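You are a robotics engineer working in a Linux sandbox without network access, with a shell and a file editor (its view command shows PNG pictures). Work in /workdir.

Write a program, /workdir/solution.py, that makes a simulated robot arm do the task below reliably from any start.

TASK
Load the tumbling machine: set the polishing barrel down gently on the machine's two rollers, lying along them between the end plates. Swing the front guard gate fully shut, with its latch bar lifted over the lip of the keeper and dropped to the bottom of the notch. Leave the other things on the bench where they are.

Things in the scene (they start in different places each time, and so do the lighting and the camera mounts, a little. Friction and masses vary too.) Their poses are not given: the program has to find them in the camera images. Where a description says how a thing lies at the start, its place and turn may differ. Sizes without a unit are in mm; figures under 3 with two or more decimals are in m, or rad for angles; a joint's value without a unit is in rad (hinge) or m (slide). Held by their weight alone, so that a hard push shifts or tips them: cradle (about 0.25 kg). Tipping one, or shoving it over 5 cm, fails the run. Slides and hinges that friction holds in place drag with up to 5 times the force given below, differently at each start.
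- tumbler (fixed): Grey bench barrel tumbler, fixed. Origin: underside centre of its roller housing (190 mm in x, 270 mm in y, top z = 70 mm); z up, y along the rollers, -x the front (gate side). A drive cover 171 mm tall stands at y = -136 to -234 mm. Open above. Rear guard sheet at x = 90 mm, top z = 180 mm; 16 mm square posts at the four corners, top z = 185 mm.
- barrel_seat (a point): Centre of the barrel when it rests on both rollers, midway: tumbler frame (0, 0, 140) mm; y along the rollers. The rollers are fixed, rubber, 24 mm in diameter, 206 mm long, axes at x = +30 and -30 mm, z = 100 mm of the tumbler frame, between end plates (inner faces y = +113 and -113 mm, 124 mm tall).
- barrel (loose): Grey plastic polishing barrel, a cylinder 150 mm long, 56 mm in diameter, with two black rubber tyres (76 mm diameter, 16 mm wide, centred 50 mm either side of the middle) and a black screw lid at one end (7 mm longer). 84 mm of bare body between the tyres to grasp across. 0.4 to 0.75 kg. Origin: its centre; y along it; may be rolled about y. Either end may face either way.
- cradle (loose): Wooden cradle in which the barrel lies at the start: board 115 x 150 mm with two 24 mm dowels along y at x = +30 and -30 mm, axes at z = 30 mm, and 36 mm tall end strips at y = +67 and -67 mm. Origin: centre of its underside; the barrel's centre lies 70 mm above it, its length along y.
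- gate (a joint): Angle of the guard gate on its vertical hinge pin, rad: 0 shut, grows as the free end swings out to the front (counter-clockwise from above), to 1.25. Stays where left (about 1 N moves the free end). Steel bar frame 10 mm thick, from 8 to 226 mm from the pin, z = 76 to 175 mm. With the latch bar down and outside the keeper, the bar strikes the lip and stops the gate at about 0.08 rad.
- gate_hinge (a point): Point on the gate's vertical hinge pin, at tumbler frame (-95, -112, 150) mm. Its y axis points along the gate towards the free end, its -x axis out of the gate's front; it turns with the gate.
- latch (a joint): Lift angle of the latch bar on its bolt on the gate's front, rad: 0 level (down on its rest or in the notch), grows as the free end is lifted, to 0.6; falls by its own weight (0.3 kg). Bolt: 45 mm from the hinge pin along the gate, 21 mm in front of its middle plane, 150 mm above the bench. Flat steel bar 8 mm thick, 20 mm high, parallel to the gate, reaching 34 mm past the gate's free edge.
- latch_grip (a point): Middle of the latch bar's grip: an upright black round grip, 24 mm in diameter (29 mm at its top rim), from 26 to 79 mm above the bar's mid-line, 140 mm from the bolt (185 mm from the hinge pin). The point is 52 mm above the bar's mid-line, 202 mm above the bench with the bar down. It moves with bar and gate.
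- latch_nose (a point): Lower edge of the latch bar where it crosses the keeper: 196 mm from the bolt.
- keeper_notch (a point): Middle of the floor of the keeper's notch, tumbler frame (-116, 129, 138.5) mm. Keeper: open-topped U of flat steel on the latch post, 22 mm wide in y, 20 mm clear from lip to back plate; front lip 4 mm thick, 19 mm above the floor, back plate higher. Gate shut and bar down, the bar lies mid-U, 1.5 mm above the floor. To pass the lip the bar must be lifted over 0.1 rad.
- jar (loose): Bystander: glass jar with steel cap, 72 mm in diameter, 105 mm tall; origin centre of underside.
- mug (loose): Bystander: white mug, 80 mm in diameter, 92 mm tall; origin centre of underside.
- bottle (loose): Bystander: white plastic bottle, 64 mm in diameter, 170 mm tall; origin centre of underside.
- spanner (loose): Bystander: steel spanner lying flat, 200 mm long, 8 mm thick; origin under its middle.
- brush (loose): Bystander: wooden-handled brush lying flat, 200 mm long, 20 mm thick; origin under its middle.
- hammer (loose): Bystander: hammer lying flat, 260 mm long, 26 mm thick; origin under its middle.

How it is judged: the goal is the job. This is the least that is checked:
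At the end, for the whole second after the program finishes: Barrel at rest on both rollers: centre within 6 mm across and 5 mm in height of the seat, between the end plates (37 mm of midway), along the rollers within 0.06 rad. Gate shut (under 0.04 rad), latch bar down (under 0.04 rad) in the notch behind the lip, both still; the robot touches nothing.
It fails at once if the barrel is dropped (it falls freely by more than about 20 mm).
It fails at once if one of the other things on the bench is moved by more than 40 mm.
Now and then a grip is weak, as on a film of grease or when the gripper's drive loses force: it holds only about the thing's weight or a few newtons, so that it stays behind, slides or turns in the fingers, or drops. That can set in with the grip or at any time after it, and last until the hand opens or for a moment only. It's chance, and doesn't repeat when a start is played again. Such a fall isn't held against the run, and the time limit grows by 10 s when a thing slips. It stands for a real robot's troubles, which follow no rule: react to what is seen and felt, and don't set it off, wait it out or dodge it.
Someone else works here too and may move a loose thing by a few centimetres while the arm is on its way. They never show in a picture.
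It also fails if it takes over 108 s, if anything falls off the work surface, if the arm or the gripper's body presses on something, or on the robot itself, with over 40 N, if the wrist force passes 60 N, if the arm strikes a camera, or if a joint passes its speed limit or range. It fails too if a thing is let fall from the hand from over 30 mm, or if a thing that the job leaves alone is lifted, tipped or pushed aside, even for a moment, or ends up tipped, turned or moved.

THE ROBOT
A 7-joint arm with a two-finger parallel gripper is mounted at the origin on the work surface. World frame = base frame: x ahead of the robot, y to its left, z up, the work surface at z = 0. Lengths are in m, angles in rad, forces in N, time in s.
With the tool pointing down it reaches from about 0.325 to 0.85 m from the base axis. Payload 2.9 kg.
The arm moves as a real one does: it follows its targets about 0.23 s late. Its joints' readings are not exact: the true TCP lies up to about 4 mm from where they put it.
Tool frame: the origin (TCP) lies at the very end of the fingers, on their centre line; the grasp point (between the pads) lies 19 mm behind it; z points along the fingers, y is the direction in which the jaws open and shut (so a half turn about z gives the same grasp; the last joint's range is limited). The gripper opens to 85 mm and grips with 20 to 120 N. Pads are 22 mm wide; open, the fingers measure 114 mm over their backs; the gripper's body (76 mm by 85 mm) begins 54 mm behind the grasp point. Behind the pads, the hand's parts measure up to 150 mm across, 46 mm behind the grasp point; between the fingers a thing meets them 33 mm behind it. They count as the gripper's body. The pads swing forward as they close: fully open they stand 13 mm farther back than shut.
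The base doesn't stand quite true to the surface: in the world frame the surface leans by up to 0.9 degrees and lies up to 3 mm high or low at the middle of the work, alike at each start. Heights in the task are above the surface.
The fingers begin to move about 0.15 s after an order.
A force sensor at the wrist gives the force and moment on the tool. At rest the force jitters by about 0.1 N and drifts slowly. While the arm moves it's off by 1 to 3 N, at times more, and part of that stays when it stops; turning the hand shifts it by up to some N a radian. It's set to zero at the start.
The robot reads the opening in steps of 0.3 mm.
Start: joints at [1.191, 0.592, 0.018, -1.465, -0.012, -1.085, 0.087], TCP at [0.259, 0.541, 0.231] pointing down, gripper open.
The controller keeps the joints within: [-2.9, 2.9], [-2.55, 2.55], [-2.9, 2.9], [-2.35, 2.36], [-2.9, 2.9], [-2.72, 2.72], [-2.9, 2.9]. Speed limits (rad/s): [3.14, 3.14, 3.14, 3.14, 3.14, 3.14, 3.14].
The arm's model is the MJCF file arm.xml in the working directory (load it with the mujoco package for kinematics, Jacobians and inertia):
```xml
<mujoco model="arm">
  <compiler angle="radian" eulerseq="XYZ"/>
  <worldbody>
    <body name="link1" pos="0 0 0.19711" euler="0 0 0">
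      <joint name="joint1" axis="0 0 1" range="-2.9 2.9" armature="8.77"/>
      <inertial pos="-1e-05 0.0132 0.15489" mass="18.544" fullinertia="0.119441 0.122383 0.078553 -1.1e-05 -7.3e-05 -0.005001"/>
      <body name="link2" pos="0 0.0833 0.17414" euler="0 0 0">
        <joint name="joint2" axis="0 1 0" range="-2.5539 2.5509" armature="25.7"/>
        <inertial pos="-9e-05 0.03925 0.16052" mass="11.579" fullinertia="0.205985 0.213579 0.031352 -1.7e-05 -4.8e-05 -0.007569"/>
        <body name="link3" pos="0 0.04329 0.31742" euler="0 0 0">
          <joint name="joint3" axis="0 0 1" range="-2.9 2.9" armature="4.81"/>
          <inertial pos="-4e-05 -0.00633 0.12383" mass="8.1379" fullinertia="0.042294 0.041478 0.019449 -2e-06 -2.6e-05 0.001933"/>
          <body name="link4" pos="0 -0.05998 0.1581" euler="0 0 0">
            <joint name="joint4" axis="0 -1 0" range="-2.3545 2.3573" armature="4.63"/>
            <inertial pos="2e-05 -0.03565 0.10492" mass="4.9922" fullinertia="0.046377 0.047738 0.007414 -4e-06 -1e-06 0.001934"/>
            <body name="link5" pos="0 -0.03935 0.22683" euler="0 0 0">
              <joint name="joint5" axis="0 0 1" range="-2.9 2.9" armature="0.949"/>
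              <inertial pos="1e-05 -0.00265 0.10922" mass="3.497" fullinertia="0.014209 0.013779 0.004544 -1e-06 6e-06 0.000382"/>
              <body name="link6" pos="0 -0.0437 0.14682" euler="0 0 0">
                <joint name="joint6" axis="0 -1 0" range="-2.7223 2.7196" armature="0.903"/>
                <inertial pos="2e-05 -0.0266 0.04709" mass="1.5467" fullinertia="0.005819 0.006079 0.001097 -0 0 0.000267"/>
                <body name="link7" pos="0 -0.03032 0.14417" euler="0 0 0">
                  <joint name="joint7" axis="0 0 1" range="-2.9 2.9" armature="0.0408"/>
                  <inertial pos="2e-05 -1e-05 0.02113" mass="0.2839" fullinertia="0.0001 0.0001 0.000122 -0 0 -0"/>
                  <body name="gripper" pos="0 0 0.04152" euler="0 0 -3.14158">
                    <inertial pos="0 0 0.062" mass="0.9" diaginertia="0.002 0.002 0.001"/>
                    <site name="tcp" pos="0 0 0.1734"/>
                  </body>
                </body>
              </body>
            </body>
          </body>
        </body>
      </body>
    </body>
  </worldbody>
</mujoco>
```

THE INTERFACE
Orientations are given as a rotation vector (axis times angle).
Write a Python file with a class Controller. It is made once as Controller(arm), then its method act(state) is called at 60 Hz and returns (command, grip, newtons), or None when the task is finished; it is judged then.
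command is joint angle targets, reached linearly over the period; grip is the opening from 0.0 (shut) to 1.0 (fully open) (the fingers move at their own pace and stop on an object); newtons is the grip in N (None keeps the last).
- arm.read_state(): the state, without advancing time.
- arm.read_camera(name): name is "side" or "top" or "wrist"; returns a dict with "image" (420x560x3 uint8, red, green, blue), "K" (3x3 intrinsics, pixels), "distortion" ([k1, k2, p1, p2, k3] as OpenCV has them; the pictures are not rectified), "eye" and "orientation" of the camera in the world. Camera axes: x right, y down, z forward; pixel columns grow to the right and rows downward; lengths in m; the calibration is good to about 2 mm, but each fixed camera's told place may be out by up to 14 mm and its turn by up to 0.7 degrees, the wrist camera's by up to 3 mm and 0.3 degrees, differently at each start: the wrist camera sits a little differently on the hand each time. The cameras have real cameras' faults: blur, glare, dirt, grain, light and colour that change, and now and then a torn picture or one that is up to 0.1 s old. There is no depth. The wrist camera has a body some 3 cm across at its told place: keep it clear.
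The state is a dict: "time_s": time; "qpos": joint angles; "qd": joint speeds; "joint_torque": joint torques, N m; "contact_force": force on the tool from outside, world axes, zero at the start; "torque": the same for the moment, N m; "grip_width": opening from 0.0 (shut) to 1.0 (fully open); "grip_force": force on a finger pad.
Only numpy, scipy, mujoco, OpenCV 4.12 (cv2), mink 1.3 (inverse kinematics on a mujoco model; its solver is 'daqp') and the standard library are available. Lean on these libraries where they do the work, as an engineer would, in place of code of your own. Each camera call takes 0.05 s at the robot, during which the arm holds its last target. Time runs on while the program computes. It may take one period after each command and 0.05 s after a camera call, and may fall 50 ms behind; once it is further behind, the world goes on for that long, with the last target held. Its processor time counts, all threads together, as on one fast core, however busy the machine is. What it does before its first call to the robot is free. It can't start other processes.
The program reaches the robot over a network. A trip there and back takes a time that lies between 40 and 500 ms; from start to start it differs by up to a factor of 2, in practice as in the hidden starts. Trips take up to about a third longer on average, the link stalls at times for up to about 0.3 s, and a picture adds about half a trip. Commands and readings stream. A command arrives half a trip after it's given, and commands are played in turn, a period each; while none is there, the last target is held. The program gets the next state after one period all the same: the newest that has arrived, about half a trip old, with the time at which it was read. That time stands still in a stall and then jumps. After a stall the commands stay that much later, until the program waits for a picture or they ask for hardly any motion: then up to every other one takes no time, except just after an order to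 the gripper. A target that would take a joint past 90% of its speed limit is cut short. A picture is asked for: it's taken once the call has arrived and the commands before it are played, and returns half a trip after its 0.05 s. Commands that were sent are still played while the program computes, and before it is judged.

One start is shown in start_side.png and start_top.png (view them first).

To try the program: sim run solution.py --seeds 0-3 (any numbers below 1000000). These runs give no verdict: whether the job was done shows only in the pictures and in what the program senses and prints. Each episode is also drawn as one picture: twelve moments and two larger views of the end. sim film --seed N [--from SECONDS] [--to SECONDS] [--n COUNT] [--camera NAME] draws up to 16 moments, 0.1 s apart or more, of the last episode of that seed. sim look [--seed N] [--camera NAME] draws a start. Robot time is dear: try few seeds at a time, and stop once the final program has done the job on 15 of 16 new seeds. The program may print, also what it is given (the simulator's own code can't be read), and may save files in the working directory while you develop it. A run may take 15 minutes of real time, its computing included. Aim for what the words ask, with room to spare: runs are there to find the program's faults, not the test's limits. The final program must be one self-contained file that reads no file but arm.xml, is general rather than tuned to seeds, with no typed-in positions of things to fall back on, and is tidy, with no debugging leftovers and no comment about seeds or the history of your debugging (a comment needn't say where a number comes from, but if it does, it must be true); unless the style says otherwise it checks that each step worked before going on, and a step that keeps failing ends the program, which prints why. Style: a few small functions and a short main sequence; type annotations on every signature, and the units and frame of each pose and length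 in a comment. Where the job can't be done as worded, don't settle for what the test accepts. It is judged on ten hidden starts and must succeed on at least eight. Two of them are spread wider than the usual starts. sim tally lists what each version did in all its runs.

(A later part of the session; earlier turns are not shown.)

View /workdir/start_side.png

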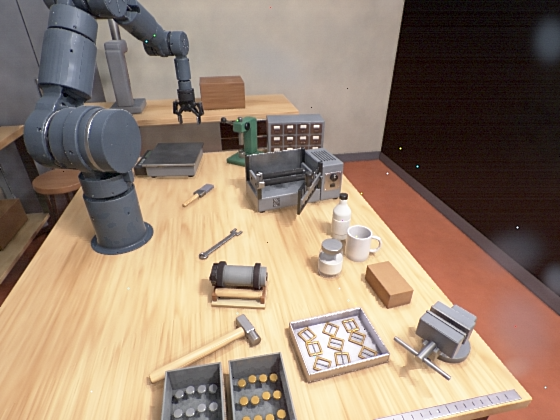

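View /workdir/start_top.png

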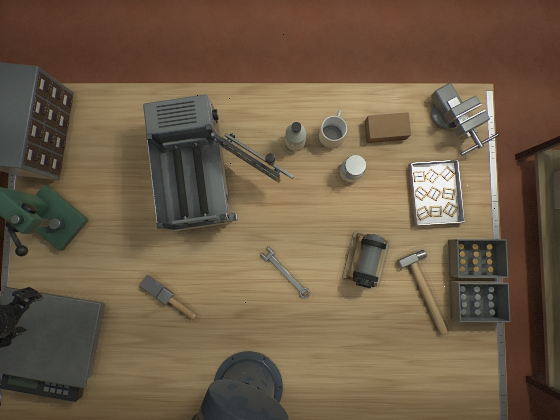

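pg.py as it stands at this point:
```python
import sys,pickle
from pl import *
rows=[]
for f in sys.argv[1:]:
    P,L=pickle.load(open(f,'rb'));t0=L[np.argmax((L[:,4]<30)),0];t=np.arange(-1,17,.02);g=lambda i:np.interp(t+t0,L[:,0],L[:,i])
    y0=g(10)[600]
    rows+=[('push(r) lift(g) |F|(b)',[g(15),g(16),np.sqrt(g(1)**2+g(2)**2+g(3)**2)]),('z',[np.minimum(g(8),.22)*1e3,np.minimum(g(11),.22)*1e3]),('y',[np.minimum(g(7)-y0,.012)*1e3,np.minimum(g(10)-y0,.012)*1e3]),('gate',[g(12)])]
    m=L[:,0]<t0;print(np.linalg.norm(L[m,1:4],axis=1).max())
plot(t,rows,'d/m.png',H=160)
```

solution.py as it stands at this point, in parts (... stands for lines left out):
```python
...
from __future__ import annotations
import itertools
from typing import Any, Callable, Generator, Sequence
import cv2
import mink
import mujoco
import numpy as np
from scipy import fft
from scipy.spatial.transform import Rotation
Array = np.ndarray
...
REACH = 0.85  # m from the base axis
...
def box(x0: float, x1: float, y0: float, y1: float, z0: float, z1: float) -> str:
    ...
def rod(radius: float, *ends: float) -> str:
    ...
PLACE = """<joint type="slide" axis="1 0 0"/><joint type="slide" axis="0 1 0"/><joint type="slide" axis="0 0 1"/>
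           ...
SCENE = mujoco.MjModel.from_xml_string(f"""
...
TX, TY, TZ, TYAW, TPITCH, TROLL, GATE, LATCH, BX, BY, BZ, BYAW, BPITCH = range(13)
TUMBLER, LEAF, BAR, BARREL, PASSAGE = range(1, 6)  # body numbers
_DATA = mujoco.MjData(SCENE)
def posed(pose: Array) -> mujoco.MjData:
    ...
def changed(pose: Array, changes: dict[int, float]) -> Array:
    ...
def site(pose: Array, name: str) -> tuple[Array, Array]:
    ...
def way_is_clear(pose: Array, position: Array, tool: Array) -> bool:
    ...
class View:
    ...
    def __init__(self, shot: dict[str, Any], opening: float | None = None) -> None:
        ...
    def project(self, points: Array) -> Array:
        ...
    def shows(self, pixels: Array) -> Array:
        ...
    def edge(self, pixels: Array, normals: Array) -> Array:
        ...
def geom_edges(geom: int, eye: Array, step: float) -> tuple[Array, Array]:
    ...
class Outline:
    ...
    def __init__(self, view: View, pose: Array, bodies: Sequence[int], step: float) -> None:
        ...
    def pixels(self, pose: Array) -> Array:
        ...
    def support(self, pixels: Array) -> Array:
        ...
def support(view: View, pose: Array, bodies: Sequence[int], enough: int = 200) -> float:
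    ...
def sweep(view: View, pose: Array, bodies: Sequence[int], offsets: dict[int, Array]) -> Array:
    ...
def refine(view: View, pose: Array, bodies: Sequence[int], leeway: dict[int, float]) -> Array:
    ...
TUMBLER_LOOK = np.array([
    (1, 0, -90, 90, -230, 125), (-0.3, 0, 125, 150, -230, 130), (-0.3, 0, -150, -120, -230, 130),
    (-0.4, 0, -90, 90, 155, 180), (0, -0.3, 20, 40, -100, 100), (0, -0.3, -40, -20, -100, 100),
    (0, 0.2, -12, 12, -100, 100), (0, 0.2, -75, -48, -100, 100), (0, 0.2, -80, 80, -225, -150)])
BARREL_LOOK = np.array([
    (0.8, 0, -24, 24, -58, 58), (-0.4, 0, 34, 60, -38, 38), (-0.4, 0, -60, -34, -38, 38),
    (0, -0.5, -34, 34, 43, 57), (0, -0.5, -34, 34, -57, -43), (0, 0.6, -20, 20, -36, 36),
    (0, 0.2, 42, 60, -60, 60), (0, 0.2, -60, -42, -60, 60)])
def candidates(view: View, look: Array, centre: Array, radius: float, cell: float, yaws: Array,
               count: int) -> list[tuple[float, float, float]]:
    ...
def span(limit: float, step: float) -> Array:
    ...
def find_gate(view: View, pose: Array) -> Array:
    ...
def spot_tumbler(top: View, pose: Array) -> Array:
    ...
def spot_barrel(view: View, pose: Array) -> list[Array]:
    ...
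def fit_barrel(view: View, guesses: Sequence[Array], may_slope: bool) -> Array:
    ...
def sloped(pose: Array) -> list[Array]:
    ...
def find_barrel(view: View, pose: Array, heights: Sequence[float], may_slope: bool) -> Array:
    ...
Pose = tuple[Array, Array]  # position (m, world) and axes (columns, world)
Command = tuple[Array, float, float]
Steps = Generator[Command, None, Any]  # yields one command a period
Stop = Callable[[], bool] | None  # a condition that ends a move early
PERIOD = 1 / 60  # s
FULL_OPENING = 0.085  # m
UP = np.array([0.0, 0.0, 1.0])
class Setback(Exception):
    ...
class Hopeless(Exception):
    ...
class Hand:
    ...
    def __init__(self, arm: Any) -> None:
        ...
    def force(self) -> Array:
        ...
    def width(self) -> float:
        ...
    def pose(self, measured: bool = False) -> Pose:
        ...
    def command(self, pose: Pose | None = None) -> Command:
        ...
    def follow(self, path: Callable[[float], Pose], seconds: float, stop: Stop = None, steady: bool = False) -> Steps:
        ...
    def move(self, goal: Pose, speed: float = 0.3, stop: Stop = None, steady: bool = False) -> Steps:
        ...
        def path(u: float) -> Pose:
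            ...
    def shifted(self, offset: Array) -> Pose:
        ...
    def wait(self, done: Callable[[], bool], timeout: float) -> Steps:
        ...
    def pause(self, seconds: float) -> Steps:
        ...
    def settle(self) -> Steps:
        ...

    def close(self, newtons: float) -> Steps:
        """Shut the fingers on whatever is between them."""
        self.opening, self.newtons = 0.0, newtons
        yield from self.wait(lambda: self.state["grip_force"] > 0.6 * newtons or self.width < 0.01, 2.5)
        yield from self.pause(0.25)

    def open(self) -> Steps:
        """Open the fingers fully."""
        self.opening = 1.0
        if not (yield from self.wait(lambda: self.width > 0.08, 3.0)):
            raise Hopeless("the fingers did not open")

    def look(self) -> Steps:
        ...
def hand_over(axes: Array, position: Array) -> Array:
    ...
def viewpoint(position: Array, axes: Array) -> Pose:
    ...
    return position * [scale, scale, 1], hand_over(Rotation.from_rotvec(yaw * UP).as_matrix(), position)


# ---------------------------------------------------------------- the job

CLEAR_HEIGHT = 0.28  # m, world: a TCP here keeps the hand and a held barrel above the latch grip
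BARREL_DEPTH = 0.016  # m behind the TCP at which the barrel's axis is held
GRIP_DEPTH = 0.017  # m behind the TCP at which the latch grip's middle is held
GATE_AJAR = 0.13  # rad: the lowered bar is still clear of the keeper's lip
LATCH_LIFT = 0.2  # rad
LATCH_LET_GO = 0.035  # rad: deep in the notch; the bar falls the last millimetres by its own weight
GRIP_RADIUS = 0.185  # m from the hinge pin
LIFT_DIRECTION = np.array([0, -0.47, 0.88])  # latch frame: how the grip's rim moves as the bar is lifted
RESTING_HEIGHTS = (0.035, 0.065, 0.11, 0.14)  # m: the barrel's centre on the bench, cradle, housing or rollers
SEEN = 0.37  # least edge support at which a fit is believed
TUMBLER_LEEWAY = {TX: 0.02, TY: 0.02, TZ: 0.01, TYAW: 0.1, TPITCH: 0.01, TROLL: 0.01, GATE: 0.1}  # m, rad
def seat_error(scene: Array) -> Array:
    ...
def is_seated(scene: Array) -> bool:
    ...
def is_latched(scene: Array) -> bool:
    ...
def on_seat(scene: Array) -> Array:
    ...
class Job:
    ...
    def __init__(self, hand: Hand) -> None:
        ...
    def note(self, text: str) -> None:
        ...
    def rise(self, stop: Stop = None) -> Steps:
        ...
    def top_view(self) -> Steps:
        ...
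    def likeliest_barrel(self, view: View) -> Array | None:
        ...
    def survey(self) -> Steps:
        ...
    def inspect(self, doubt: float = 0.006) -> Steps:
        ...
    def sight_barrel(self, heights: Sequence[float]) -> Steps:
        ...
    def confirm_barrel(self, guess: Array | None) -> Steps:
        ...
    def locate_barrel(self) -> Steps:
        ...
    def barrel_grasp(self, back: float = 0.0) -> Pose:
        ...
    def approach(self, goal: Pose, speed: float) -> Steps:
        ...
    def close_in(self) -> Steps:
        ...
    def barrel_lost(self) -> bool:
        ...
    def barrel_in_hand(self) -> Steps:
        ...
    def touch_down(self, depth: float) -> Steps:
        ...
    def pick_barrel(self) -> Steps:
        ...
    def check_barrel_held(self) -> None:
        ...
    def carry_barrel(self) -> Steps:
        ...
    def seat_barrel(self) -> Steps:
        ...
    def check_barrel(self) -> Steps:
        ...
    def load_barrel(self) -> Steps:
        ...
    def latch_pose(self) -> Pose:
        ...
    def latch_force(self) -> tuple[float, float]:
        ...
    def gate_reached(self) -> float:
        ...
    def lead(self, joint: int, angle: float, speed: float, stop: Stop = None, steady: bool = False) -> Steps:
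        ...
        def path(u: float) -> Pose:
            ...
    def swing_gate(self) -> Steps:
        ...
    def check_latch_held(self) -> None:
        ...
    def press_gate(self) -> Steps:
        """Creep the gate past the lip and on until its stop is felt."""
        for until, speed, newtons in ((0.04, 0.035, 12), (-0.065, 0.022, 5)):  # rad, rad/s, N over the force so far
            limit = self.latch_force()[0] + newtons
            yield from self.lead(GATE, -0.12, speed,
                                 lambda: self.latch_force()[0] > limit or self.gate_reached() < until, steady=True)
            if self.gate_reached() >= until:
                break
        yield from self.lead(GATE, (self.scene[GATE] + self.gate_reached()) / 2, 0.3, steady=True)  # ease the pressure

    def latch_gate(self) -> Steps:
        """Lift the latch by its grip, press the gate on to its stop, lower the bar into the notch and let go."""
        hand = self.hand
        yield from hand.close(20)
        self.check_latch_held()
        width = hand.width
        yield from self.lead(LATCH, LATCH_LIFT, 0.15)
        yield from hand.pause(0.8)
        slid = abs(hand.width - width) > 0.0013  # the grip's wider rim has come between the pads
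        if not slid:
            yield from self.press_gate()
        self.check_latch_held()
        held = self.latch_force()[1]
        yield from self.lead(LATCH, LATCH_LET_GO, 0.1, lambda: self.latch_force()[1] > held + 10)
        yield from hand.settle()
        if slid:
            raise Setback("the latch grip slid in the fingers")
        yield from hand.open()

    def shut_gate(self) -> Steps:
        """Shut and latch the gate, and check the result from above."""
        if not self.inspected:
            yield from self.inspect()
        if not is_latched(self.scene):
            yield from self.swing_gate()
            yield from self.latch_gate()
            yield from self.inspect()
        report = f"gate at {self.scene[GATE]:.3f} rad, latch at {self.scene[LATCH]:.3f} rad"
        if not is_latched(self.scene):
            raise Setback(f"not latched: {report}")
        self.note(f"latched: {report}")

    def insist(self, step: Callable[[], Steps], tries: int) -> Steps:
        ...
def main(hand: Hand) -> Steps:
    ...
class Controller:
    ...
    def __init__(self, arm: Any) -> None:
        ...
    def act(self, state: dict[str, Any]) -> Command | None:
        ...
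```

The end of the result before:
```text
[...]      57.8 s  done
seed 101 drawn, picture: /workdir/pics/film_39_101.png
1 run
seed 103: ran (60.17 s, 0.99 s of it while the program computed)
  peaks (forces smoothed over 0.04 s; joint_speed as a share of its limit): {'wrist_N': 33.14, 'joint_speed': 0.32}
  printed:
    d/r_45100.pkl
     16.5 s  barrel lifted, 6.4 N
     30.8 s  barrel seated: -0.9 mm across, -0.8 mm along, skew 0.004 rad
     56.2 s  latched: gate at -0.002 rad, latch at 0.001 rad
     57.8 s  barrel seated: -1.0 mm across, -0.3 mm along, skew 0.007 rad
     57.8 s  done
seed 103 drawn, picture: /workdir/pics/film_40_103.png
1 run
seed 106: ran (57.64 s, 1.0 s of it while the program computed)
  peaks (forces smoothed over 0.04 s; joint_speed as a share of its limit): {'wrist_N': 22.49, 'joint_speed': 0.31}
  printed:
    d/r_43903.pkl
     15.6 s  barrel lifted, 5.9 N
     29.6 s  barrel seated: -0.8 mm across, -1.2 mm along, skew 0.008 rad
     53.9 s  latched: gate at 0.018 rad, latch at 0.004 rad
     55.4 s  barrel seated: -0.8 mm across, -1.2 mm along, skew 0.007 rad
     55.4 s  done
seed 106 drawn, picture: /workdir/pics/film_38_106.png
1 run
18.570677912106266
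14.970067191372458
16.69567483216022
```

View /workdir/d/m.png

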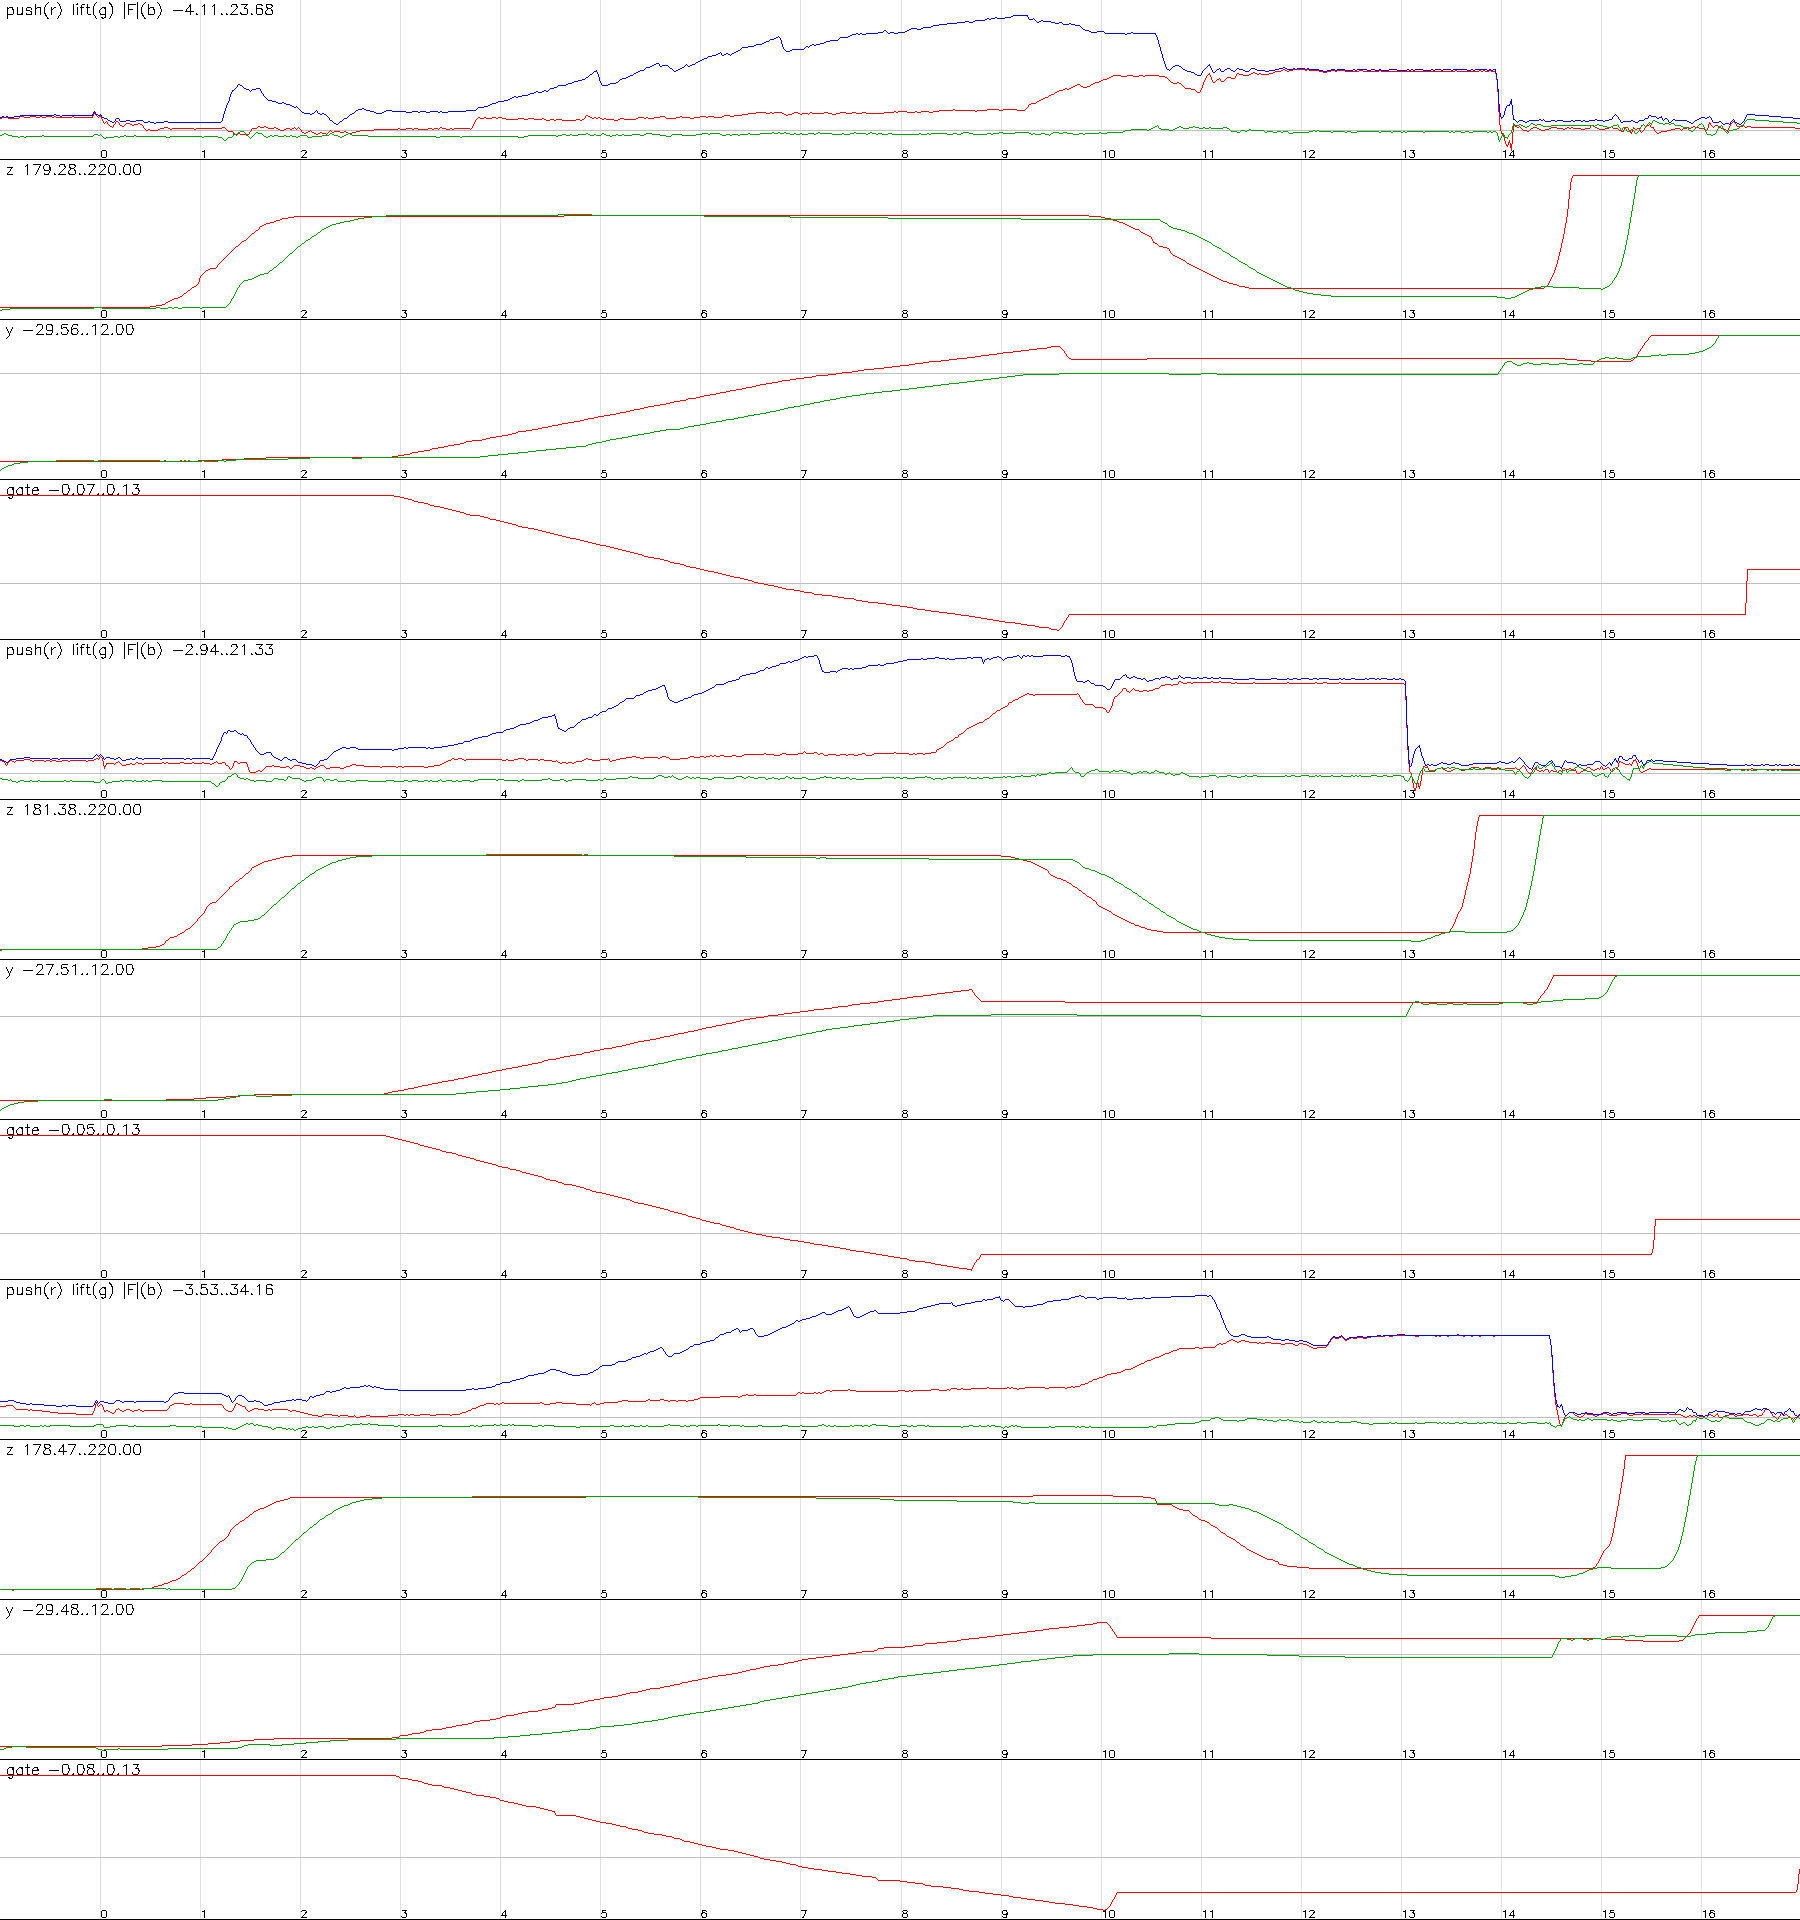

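```bash
cd /workdir; python - <<'E'
s=open('solution.py').read()
def r(a,b):
    global s
    assert s.count(a)==1,a
    s=s.replace(a,b)
r('''    def open(self) -> Steps:''','''    def loosen(self, by: float, seconds: float) -> Steps:
        """Widen the gap between the pads slowly `by` (m), so that nothing springs back."""
        for width in np.linspace(self.width - 0.002, self.width + by, int(seconds / PERIOD)):
            self.opening = width / FULL_OPENING
            yield self.command()

    def open(self) -> Steps:''')
r('''            raise Setback("the latch grip slid in the fingers")
''','''            raise Setback("the latch grip slid in the fingers")
        yield from hand.loosen(0.018, 2.0)
''')
r("GATE_AJAR = 0.13","GATE_AJAR = 0.12")
open('solution.py','w').write(s)
E
cat solution.py suffix.py > dev.py; for s in 101 106; do sim run dev.py --seeds $s > d/g$s.out & done; wait; cat d/g10[16].out;  sed -i 's/arange(-1,17/arange(-1,19/' pg.py; python pg.py $(grep -h -o 'd/r_.*pkl' d/g101.out d/g106.out)
```

View /workdir/d/m.png

```text
seed 101: ran (62.27 s, 1.1 s of it while the program computed)
  peaks (forces smoothed over 0.04 s; joint_speed as a share of its limit): {'wrist_N': 24.12, 'joint_speed': 0.32}
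  printed:
    d/r_44345.pkl
     16.5 s  barrel lifted, 4.6 N
     31.8 s  barrel seated: -0.5 mm across, -1.4 mm along, skew 0.005 rad
     58.4 s  latched: gate at -0.005 rad, latch at 0.003 rad
     60.0 s  barrel seated: -0.4 mm across, -1.3 mm along, skew 0.009 rad
     60.0 s  done
seed 101 drawn, picture: /workdir/pics/film_41_101.png
1 run
seed 106: ran (60.02 s, 1.5 s of it while the program computed)
  peaks (forces smoothed over 0.04 s; joint_speed as a share of its limit): {'wrist_N': 20.9, 'joint_speed': 0.33}
  printed:
    d/r_43903.pkl
     16.2 s  barrel lifted, 5.9 N
     30.3 s  barrel seated: -0.9 mm across, -1.5 mm along, skew 0.010 rad
     56.3 s  latched: gate at 0.006 rad, latch at 0.003 rad
     57.8 s  barrel seated: -0.7 mm across, -1.5 mm along, skew 0.009 rad
     57.8 s  done
seed 106 drawn, picture: /workdir/pics/film_42_106.png
1 run
18.328984018522636
18.33321647194536
```

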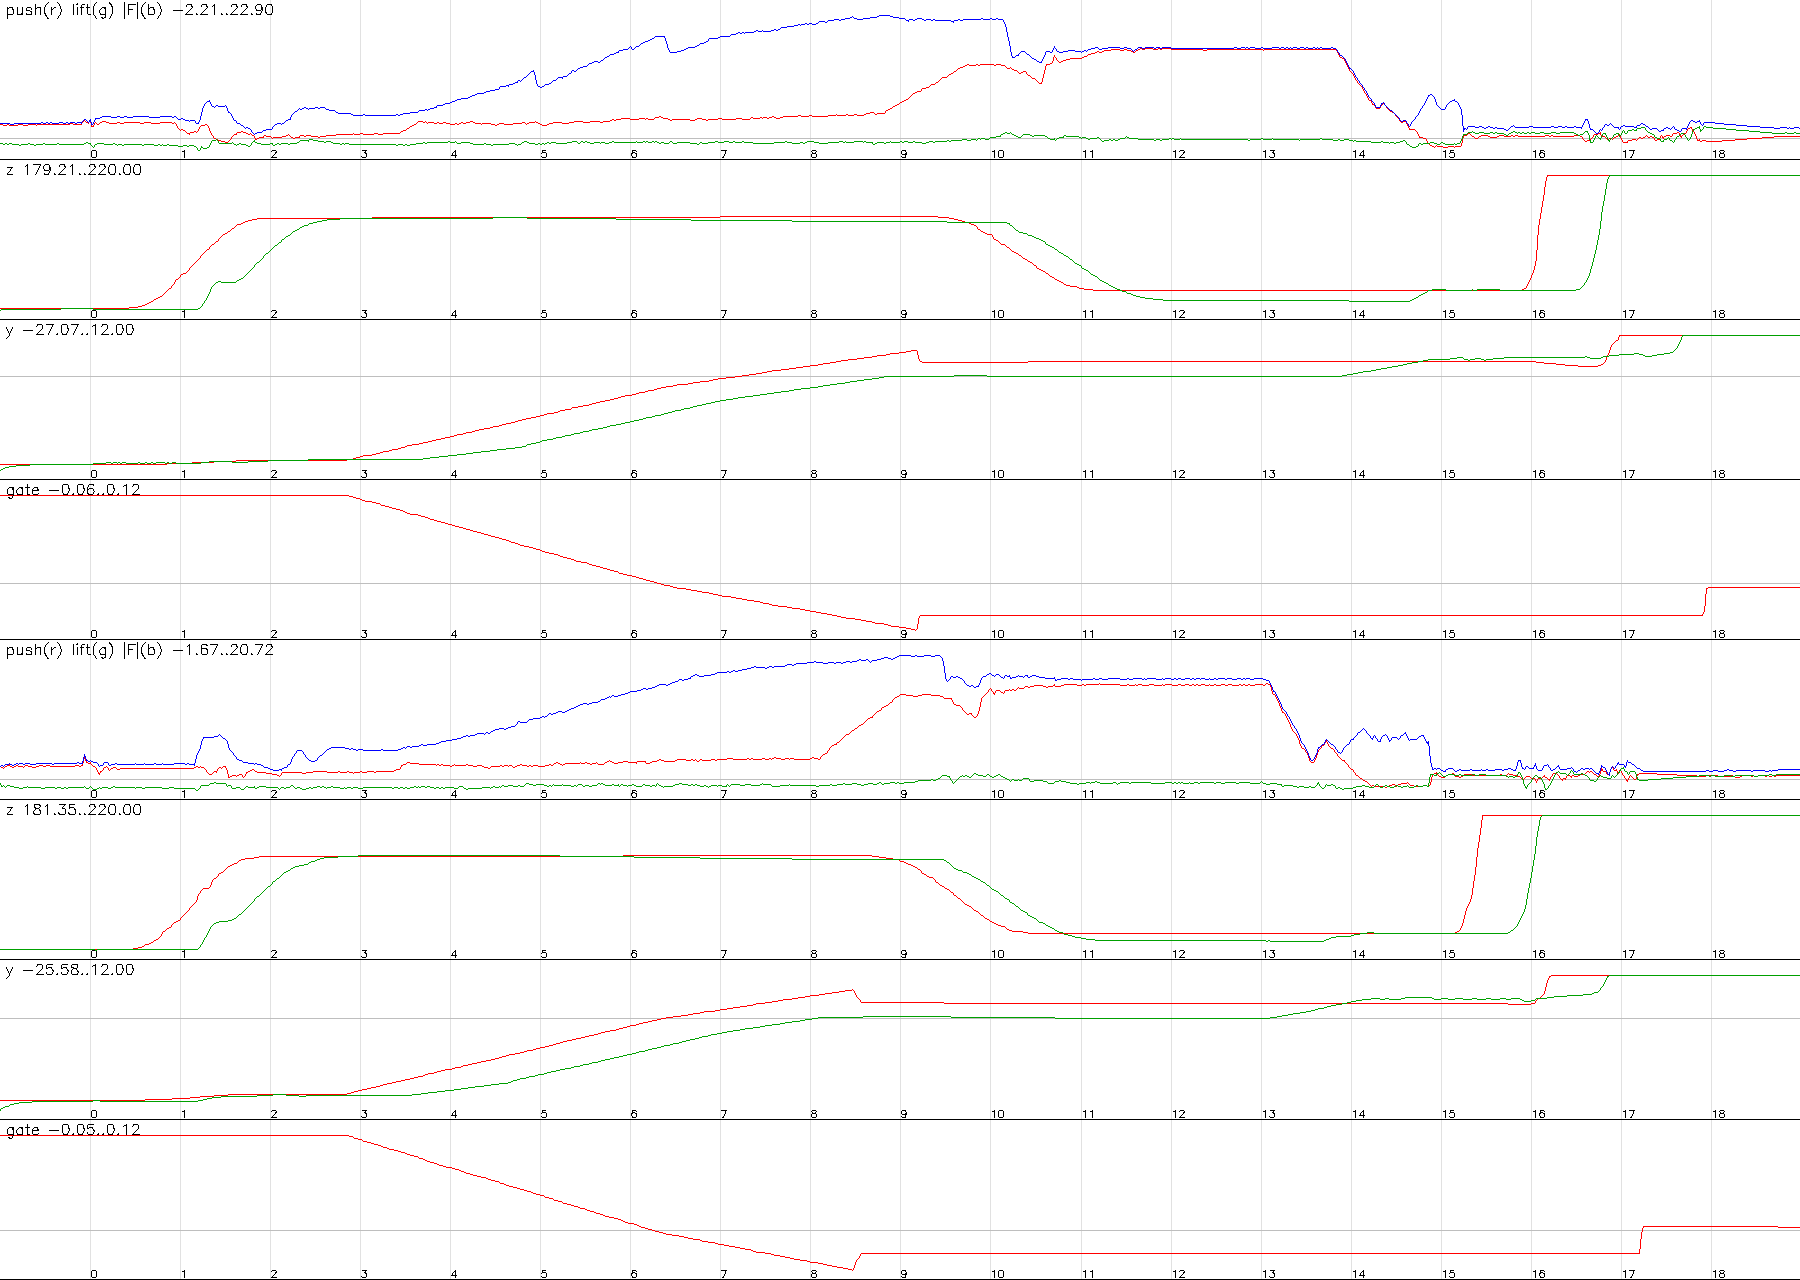

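```bash
cd /workdir; sim run solution.py --seeds 200-203 | grep -v drawn; sim run solution.py --seeds 204-207 | grep -v drawn
```

```text
seed 200: ran (58.95 s, 1.73 s of it while the program computed)
  peaks (forces smoothed over 0.04 s; joint_speed as a share of its limit): {'wrist_N': 20.94, 'joint_speed': 0.31}
  printed:
     16.4 s  barrel lifted, 7.3 N
     31.4 s  barrel seated: -0.0 mm across, -0.4 mm along, skew 0.011 rad
     55.3 s  latched: gate at 0.012 rad, latch at -0.001 rad
     56.8 s  barrel seated: 0.0 mm across, -0.5 mm along, skew 0.010 rad
     56.8 s  done
seed 201: ran (58.98 s, 1.68 s of it while the program computed)
  peaks (forces smoothed over 0.04 s; joint_speed as a share of its limit): {'wrist_N': 23.36, 'joint_speed': 0.29}
  printed:
     16.3 s  barrel lifted, 5.0 N
     30.5 s  barrel seated: -0.6 mm across, -1.6 mm along, skew 0.016 rad
     55.5 s  latched: gate at -0.002 rad, latch at 0.001 rad
     56.9 s  barrel seated: -0.6 mm across, -1.7 mm along, skew 0.017 rad
     56.9 s  done
seed 202: ran (61.38 s, 1.88 s of it while the program computed)
  peaks (forces smoothed over 0.04 s; joint_speed as a share of its limit): {'wrist_N': 20.64, 'joint_speed': 0.32}
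  printed:
     16.7 s  barrel lifted, 6.5 N
     31.7 s  barrel seated: 0.8 mm across, -1.3 mm along, skew 0.015 rad
     57.6 s  latched: gate at -0.006 rad, latch at 0.002 rad
     59.1 s  barrel seated: 0.4 mm across, -1.2 mm along, skew 0.016 rad
     59.1 s  done
seed 203: ran (75.24 s, 1.8 s of it while the program computed)
  peaks (forces smoothed over 0.04 s; joint_speed as a share of its limit): {'wrist_N': 18.65, 'joint_speed': 0.33}
  printed:
     19.5 s  setback: the grip on the barrel is weak
     30.9 s  barrel lifted, 7.1 N
     45.4 s  barrel seated: -0.8 mm across, -1.8 mm along, skew 0.005 rad
     71.6 s  latched: gate at 0.019 rad, latch at -0.001 rad
     73.0 s  barrel seated: -0.1 mm across, -2.2 mm along, skew 0.006 rad
     73.0 s  done
4 run
seed 204: ran (59.4 s, 2.37 s of it while the program computed)
  peaks (forces smoothed over 0.04 s; joint_speed as a share of its limit): {'wrist_N': 31.01, 'joint_speed': 0.33}
  printed:
     16.3 s  barrel lifted, 6.2 N
     30.0 s  barrel seated: -0.0 mm across, -0.6 mm along, skew 0.006 rad
     56.0 s  latched: gate at 0.013 rad, latch at -0.002 rad
     57.4 s  barrel seated: -0.2 mm across, -0.7 mm along, skew 0.008 rad
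     57.4 s  done
seed 205: ran (60.38 s, 1.72 s of it while the program computed)
  peaks (forces smoothed over 0.04 s; joint_speed as a share of its limit): {'wrist_N': 21.84, 'joint_speed': 0.31}
  printed:
     16.7 s  barrel lifted, 5.8 N
     31.6 s  barrel seated: -0.4 mm across, -1.3 mm along, skew 0.005 rad
     56.7 s  latched: gate at -0.000 rad, latch at 0.000 rad
     58.1 s  barrel seated: -0.8 mm across, -1.5 mm along, skew 0.009 rad
     58.1 s  done
seed 206: ran (65.14 s, 1.74 s of it while the program computed)
  peaks (forces smoothed over 0.04 s; joint_speed as a share of its limit): {'wrist_N': 17.24, 'joint_speed': 0.34}
  printed:
     18.2 s  barrel lifted, 6.6 N
     33.8 s  barrel seated: -0.7 mm across, -1.4 mm along, skew 0.006 rad
     61.0 s  latched: gate at 0.023 rad, latch at -0.001 rad
     62.7 s  barrel seated: -0.7 mm across, -1.5 mm along, skew 0.013 rad
     62.7 s  done
seed 207: ran (60.38 s, 2.12 s of it while the program computed)
  peaks (forces smoothed over 0.04 s; joint_speed as a share of its limit): {'wrist_N': 18.2, 'joint_speed': 0.32}
  printed:
     16.8 s  barrel lifted, 7.4 N
     31.9 s  barrel seated: -0.3 mm across, -3.0 mm along, skew 0.008 rad
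     56.9 s  latched: gate at -0.002 rad, latch at 0.001 rad
     58.3 s  barrel seated: -0.4 mm across, -3.1 mm along, skew 0.008 rad
     58.3 s  done
4 run
```

```bash
cd /workdir; python - <<'E'
s=open('solution.py').read()
def r(a,b):
    global s
    assert s.count(a)==1,a
    s=s.replace(a,b)
r("GRIP_DEPTH = 0.017  # m behind the TCP at which the latch grip's middle is held","GRIP_DEPTH = 0.012  # m behind the TCP for the latch grip's middle: the pads hold its rim and do not hook under it")
r('"""Creep the gate past the lip and on until its stop is felt."""','"""Creep the gate past the lip and on until its stop is felt. Returns whether the bar cleared the lip."""')
r('''        yield from self.lead(GATE, (self.scene[GATE] + self.gate_reached()) / 2, 0.3, steady=True)  # ease the pressure
''','''        reached = self.gate_reached()
        yield from self.lead(GATE, (self.scene[GATE] + reached) / 2, 0.3, steady=True)  # ease the pressure
        return reached < 0.03
''')
a=s.index("        width = hand.width\n        yield from self.lead(LATCH, LATCH_LIFT");b=s.index("\n    def shut_gate")
s=s[:a]+'''        yield from self.lead(LATCH, LATCH_LIFT, 0.15)
        yield from hand.pause(0.8)
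        self.check_latch_held()
        cleared = yield from self.press_gate()
        self.check_latch_held()
        held = self.latch_force()[1]
        yield from self.lead(LATCH, LATCH_LET_GO, 0.1, lambda: self.latch_force()[1] > held + 10)
        yield from hand.settle()
        if not cleared:
            raise Setback("the latch bar struck the keeper's lip")
        yield from hand.loosen(0.018, 2.0)
        yield from hand.open()
'''+s[b:]
open('solution.py','w').write(s)
E
cat solution.py suffix.py > dev.py; for s in 200 203 204 206; do sim run dev.py --seeds $s > d/g$s.out & done; wait; cat d/g20?.out | grep -v -e drawn -e seated;  python pg.py $(grep -h -o 'd/r_.*pkl' d/g200.out d/g203.out d/g206.out)
```

View /workdir/d/m.png

```text
seed 200: ran (59.52 s, 2.13 s of it while the program computed)
  peaks (forces smoothed over 0.04 s; joint_speed as a share of its limit): {'wrist_N': 18.87, 'joint_speed': 0.31}
  printed:
    d/r_45663.pkl
     17.1 s  barrel lifted, 7.3 N
     55.9 s  latched: gate at 0.002 rad, latch at -0.001 rad
     57.4 s  done
1 run
seed 203: ran (60.7 s, 2.16 s of it while the program computed)
  peaks (forces smoothed over 0.04 s; joint_speed as a share of its limit): {'wrist_N': 19.12, 'joint_speed': 0.33}
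  printed:
    d/r_47053.pkl
     16.7 s  barrel lifted, 7.2 N
     57.2 s  latched: gate at 0.009 rad, latch at 0.003 rad
     58.6 s  done
1 run
seed 204: ran (58.11 s, 1.91 s of it while the program computed)
  peaks (forces smoothed over 0.04 s; joint_speed as a share of its limit): {'wrist_N': 27.26, 'joint_speed': 0.34}
  printed:
    d/r_44038.pkl
     16.0 s  barrel lifted, 6.5 N
     54.7 s  latched: gate at -0.000 rad, latch at -0.002 rad
     56.0 s  done
1 run
seed 206: ran (65.79 s, 2.12 s of it while the program computed)
  peaks (forces smoothed over 0.04 s; joint_speed as a share of its limit): {'wrist_N': 16.35, 'joint_speed': 0.34}
  printed:
    d/r_44847.pkl
     18.5 s  barrel lifted, 6.3 N
     61.6 s  latched: gate at -0.001 rad, latch at 0.002 rad
     63.3 s  done
1 run
19.301174018655853
23.296363221932577
16.7887872036936
```

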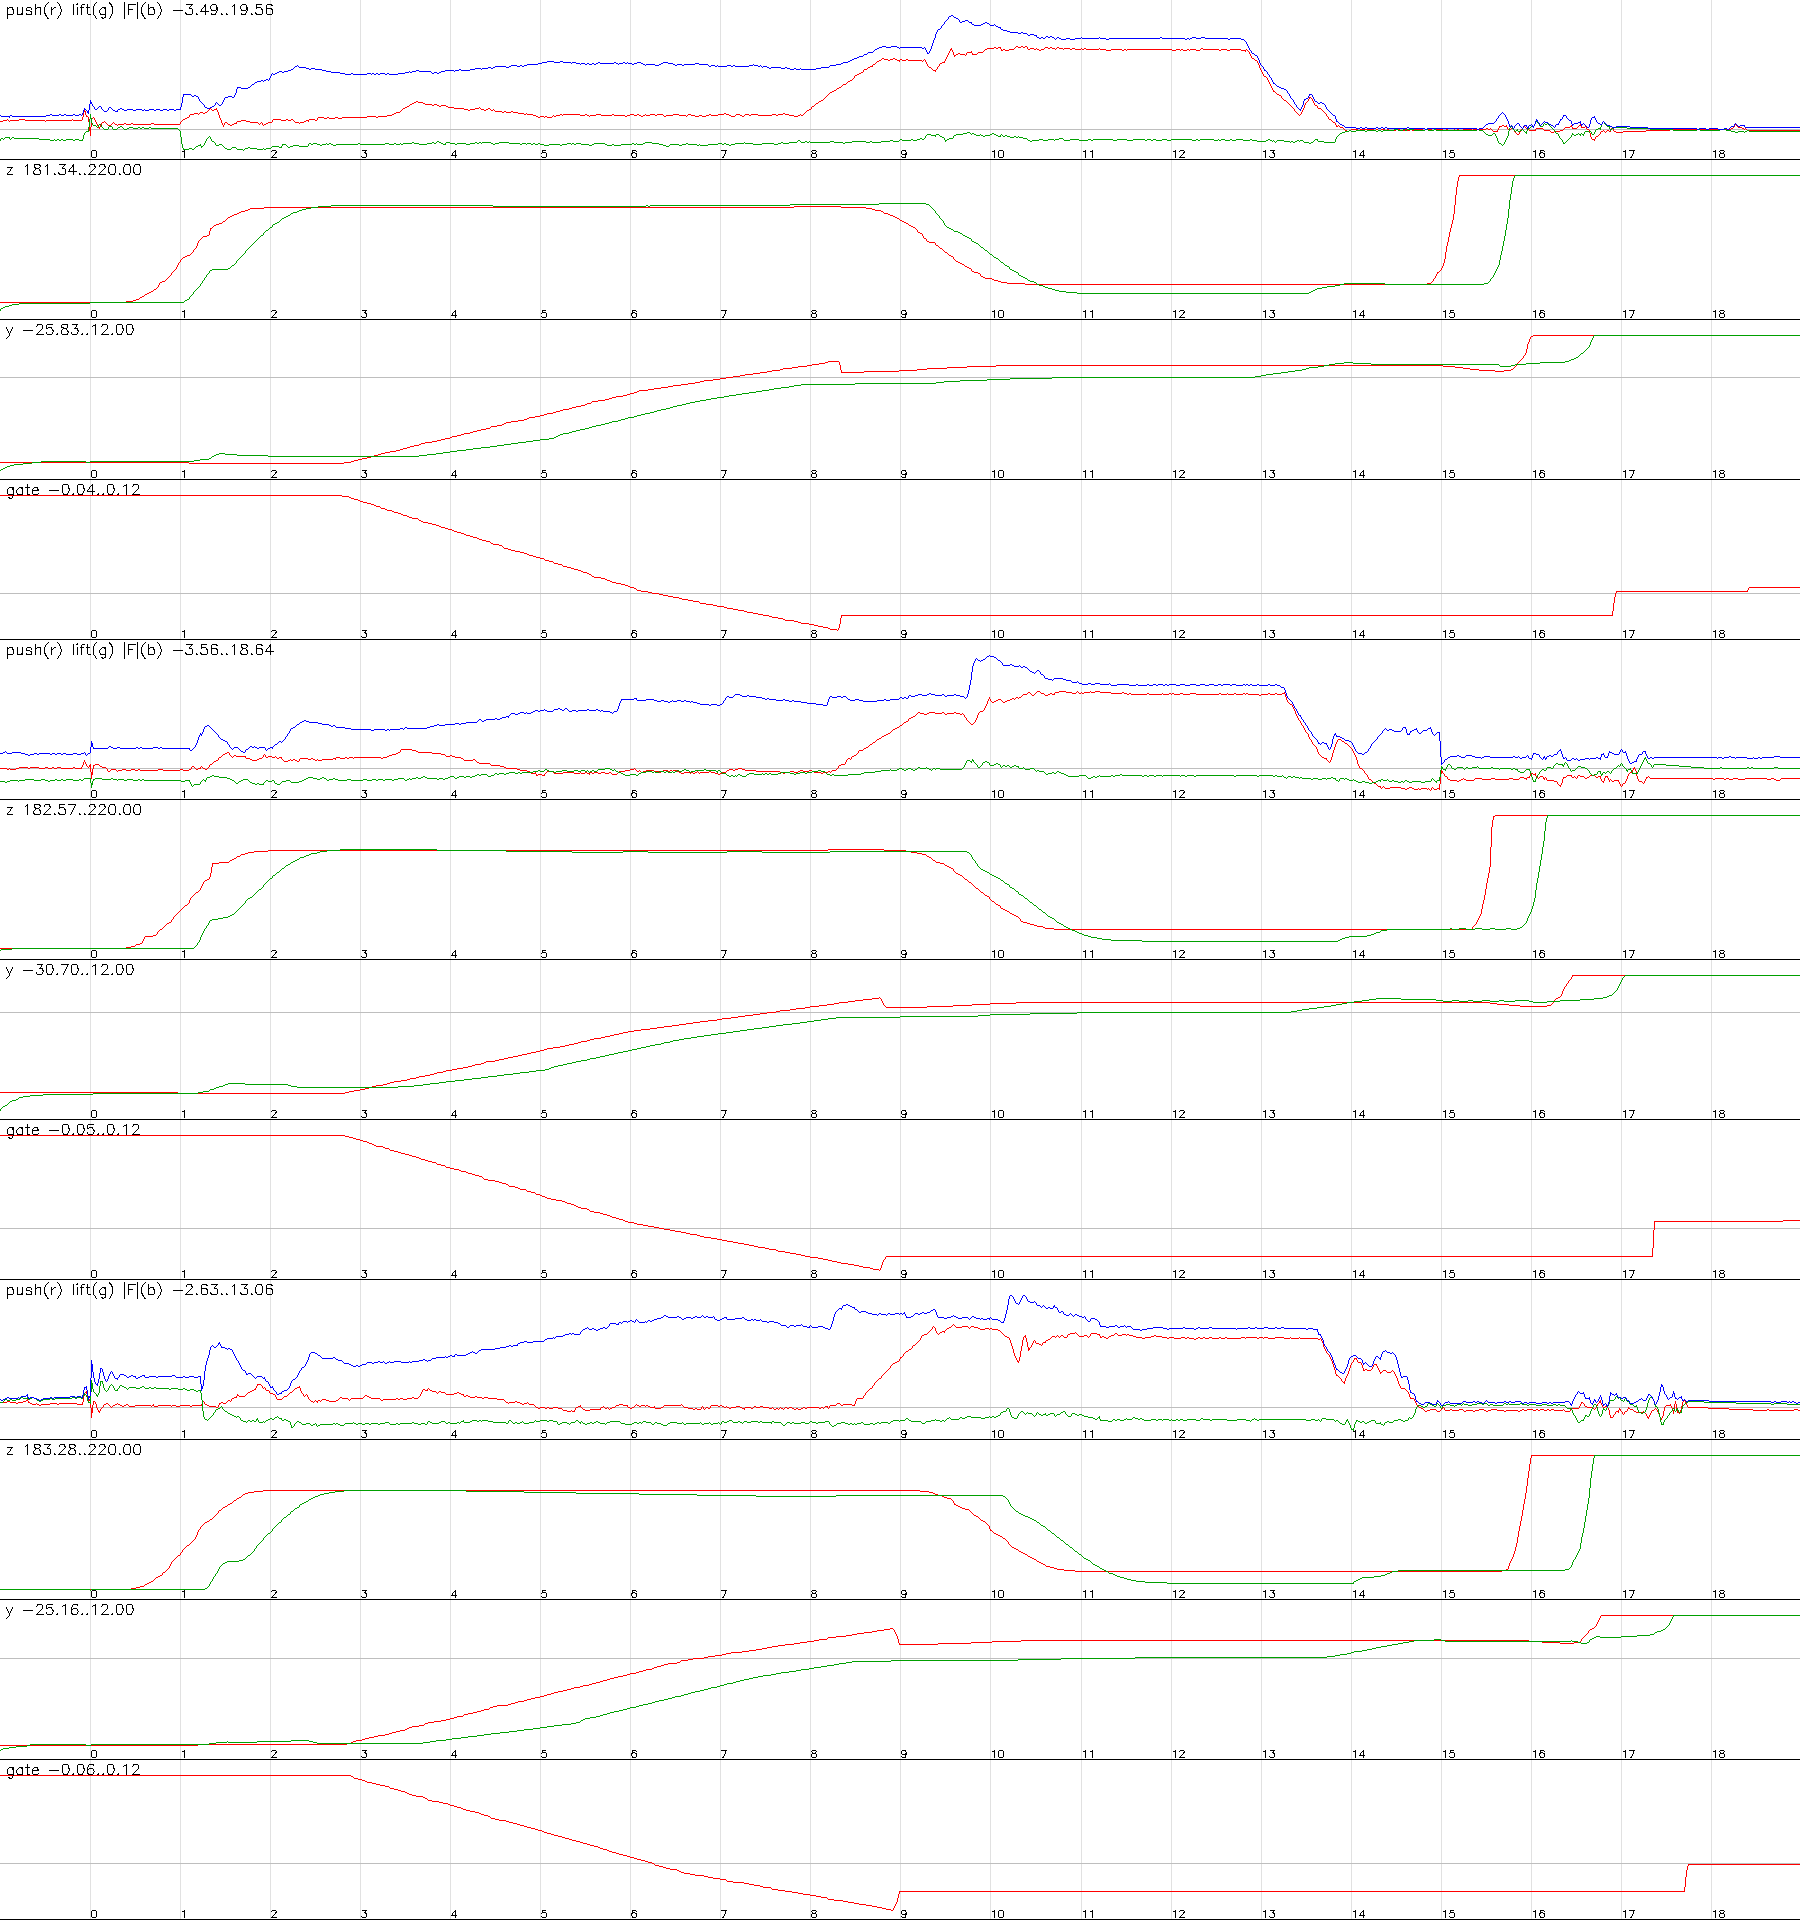

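```bash
cd /workdir; for f in $(grep -h -o 'd/r_.*pkl' d/g20?.out); do python -c "
import pickle,numpy as np
P,L=pickle.load(open('$f','rb'));w=L[L[:,4]<29,4];print(np.median(w))"; done; sed -i 's/^GRIP_DEPTH = 0.012 /GRIP_DEPTH = 0.009 /' solution.py; sim run solution.py --seeds 300-303 | grep -v drawn; sim run solution.py --seeds 304-307 | grep -v drawn
```

```text
27.664812646370017
25.061065573770488
27.664812646370017
27.664812646370017
seed 300: ran (62.82 s, 3.39 s of it while the program computed)
  peaks (forces smoothed over 0.04 s; joint_speed as a share of its limit): {'wrist_N': 17.75, 'joint_speed': 0.33}
  printed:
     18.2 s  barrel lifted, 5.8 N
     31.6 s  barrel seated: -0.7 mm across, -1.5 mm along, skew 0.006 rad
     59.1 s  latched: gate at -0.002 rad, latch at 0.000 rad
     60.6 s  barrel seated: -0.5 mm across, -1.6 mm along, skew 0.007 rad
     60.6 s  done
seed 301: ran (66.22 s, 2.78 s of it while the program computed)
  peaks (forces smoothed over 0.04 s; joint_speed as a share of its limit): {'wrist_N': 29.72, 'joint_speed': 0.34}
  printed:
     18.5 s  barrel lifted, 4.9 N
     34.6 s  barrel seated: -0.4 mm across, -2.5 mm along, skew 0.010 rad
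     62.1 s  latched: gate at -0.003 rad, latch at 0.002 rad
     63.8 s  barrel seated: -0.6 mm across, -2.7 mm along, skew 0.013 rad
     63.8 s  done
seed 302: ran (78.38 s, 3.8 s of it while the program computed)
  peaks (forces smoothed over 0.04 s; joint_speed as a share of its limit): {'wrist_N': 42.3, 'joint_speed': 0.34}
  printed:
     22.4 s  setback: the grip on the barrel is weak
     34.2 s  barrel lifted, 5.6 N
     47.8 s  barrel seated: -0.6 mm across, -1.7 mm along, skew 0.007 rad
     74.8 s  latched: gate at -0.002 rad, latch at 0.001 rad
     76.3 s  barrel seated: -0.7 mm across, -1.6 mm along, skew 0.012 rad
     76.3 s  done
seed 303: ran (63.56 s, 3.61 s of it while the program computed)
  peaks (forces smoothed over 0.04 s; joint_speed as a share of its limit): {'wrist_N': 21.71, 'joint_speed': 0.34}
  printed:
     18.4 s  barrel lifted, 4.3 N
     32.3 s  barrel seated: 0.0 mm across, -2.1 mm along, skew 0.011 rad
     60.0 s  latched: gate at -0.005 rad, latch at -0.001 rad
     61.5 s  barrel seated: -0.2 mm across, -2.0 mm along, skew 0.021 rad
     61.5 s  done
4 run
seed 304: ran (58.4 s, 1.77 s of it while the program computed)
  peaks (forces smoothed over 0.04 s; joint_speed as a share of its limit): {'wrist_N': 21.37, 'joint_speed': 0.29}
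  printed:
     16.5 s  barrel lifted, 4.9 N
     30.7 s  barrel seated: 0.3 mm across, -1.3 mm along, skew 0.015 rad
     54.7 s  latched: gate at -0.002 rad, latch at 0.003 rad
     56.2 s  barrel seated: 0.1 mm across, -1.1 mm along, skew 0.019 rad
     56.2 s  done
seed 305: ran (57.04 s, 1.56 s of it while the program computed)
  peaks (forces smoothed over 0.04 s; joint_speed as a share of its limit): {'wrist_N': 17.54, 'joint_speed': 0.31}
  printed:
     15.8 s  barrel lifted, 5.4 N
     28.8 s  barrel seated: -0.5 mm across, -1.9 mm along, skew 0.002 rad
     53.6 s  latched: gate at -0.002 rad, latch at 0.002 rad
     55.0 s  barrel seated: -0.4 mm across, -2.0 mm along, skew 0.003 rad
     55.0 s  done
seed 306: ran (59.92 s, 1.72 s of it while the program computed)
  peaks (forces smoothed over 0.04 s; joint_speed as a share of its limit): {'wrist_N': 31.96, 'joint_speed': 0.31}
  printed:
     16.9 s  barrel lifted, 6.9 N
     30.2 s  barrel seated: 0.1 mm across, -0.8 mm along, skew 0.010 rad
     55.8 s  latched: gate at -0.004 rad, latch at 0.000 rad
     57.5 s  barrel seated: 0.2 mm across, -0.6 mm along, skew 0.011 rad
     57.5 s  done
seed 307: ran (58.34 s, 1.18 s of it while the program computed)
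  peaks (forces smoothed over 0.04 s; joint_speed as a share of its limit): {'wrist_N': 20.36, 'joint_speed': 0.3}
  printed:
     15.9 s  barrel lifted, 7.1 N
     29.8 s  barrel seated: -0.6 mm across, -1.6 mm along, skew 0.007 rad
     54.9 s  latched: gate at -0.002 rad, latch at 0.001 rad
     56.2 s  barrel seated: -0.5 mm across, -1.6 mm along, skew 0.013 rad
     56.2 s  done
4 run
```

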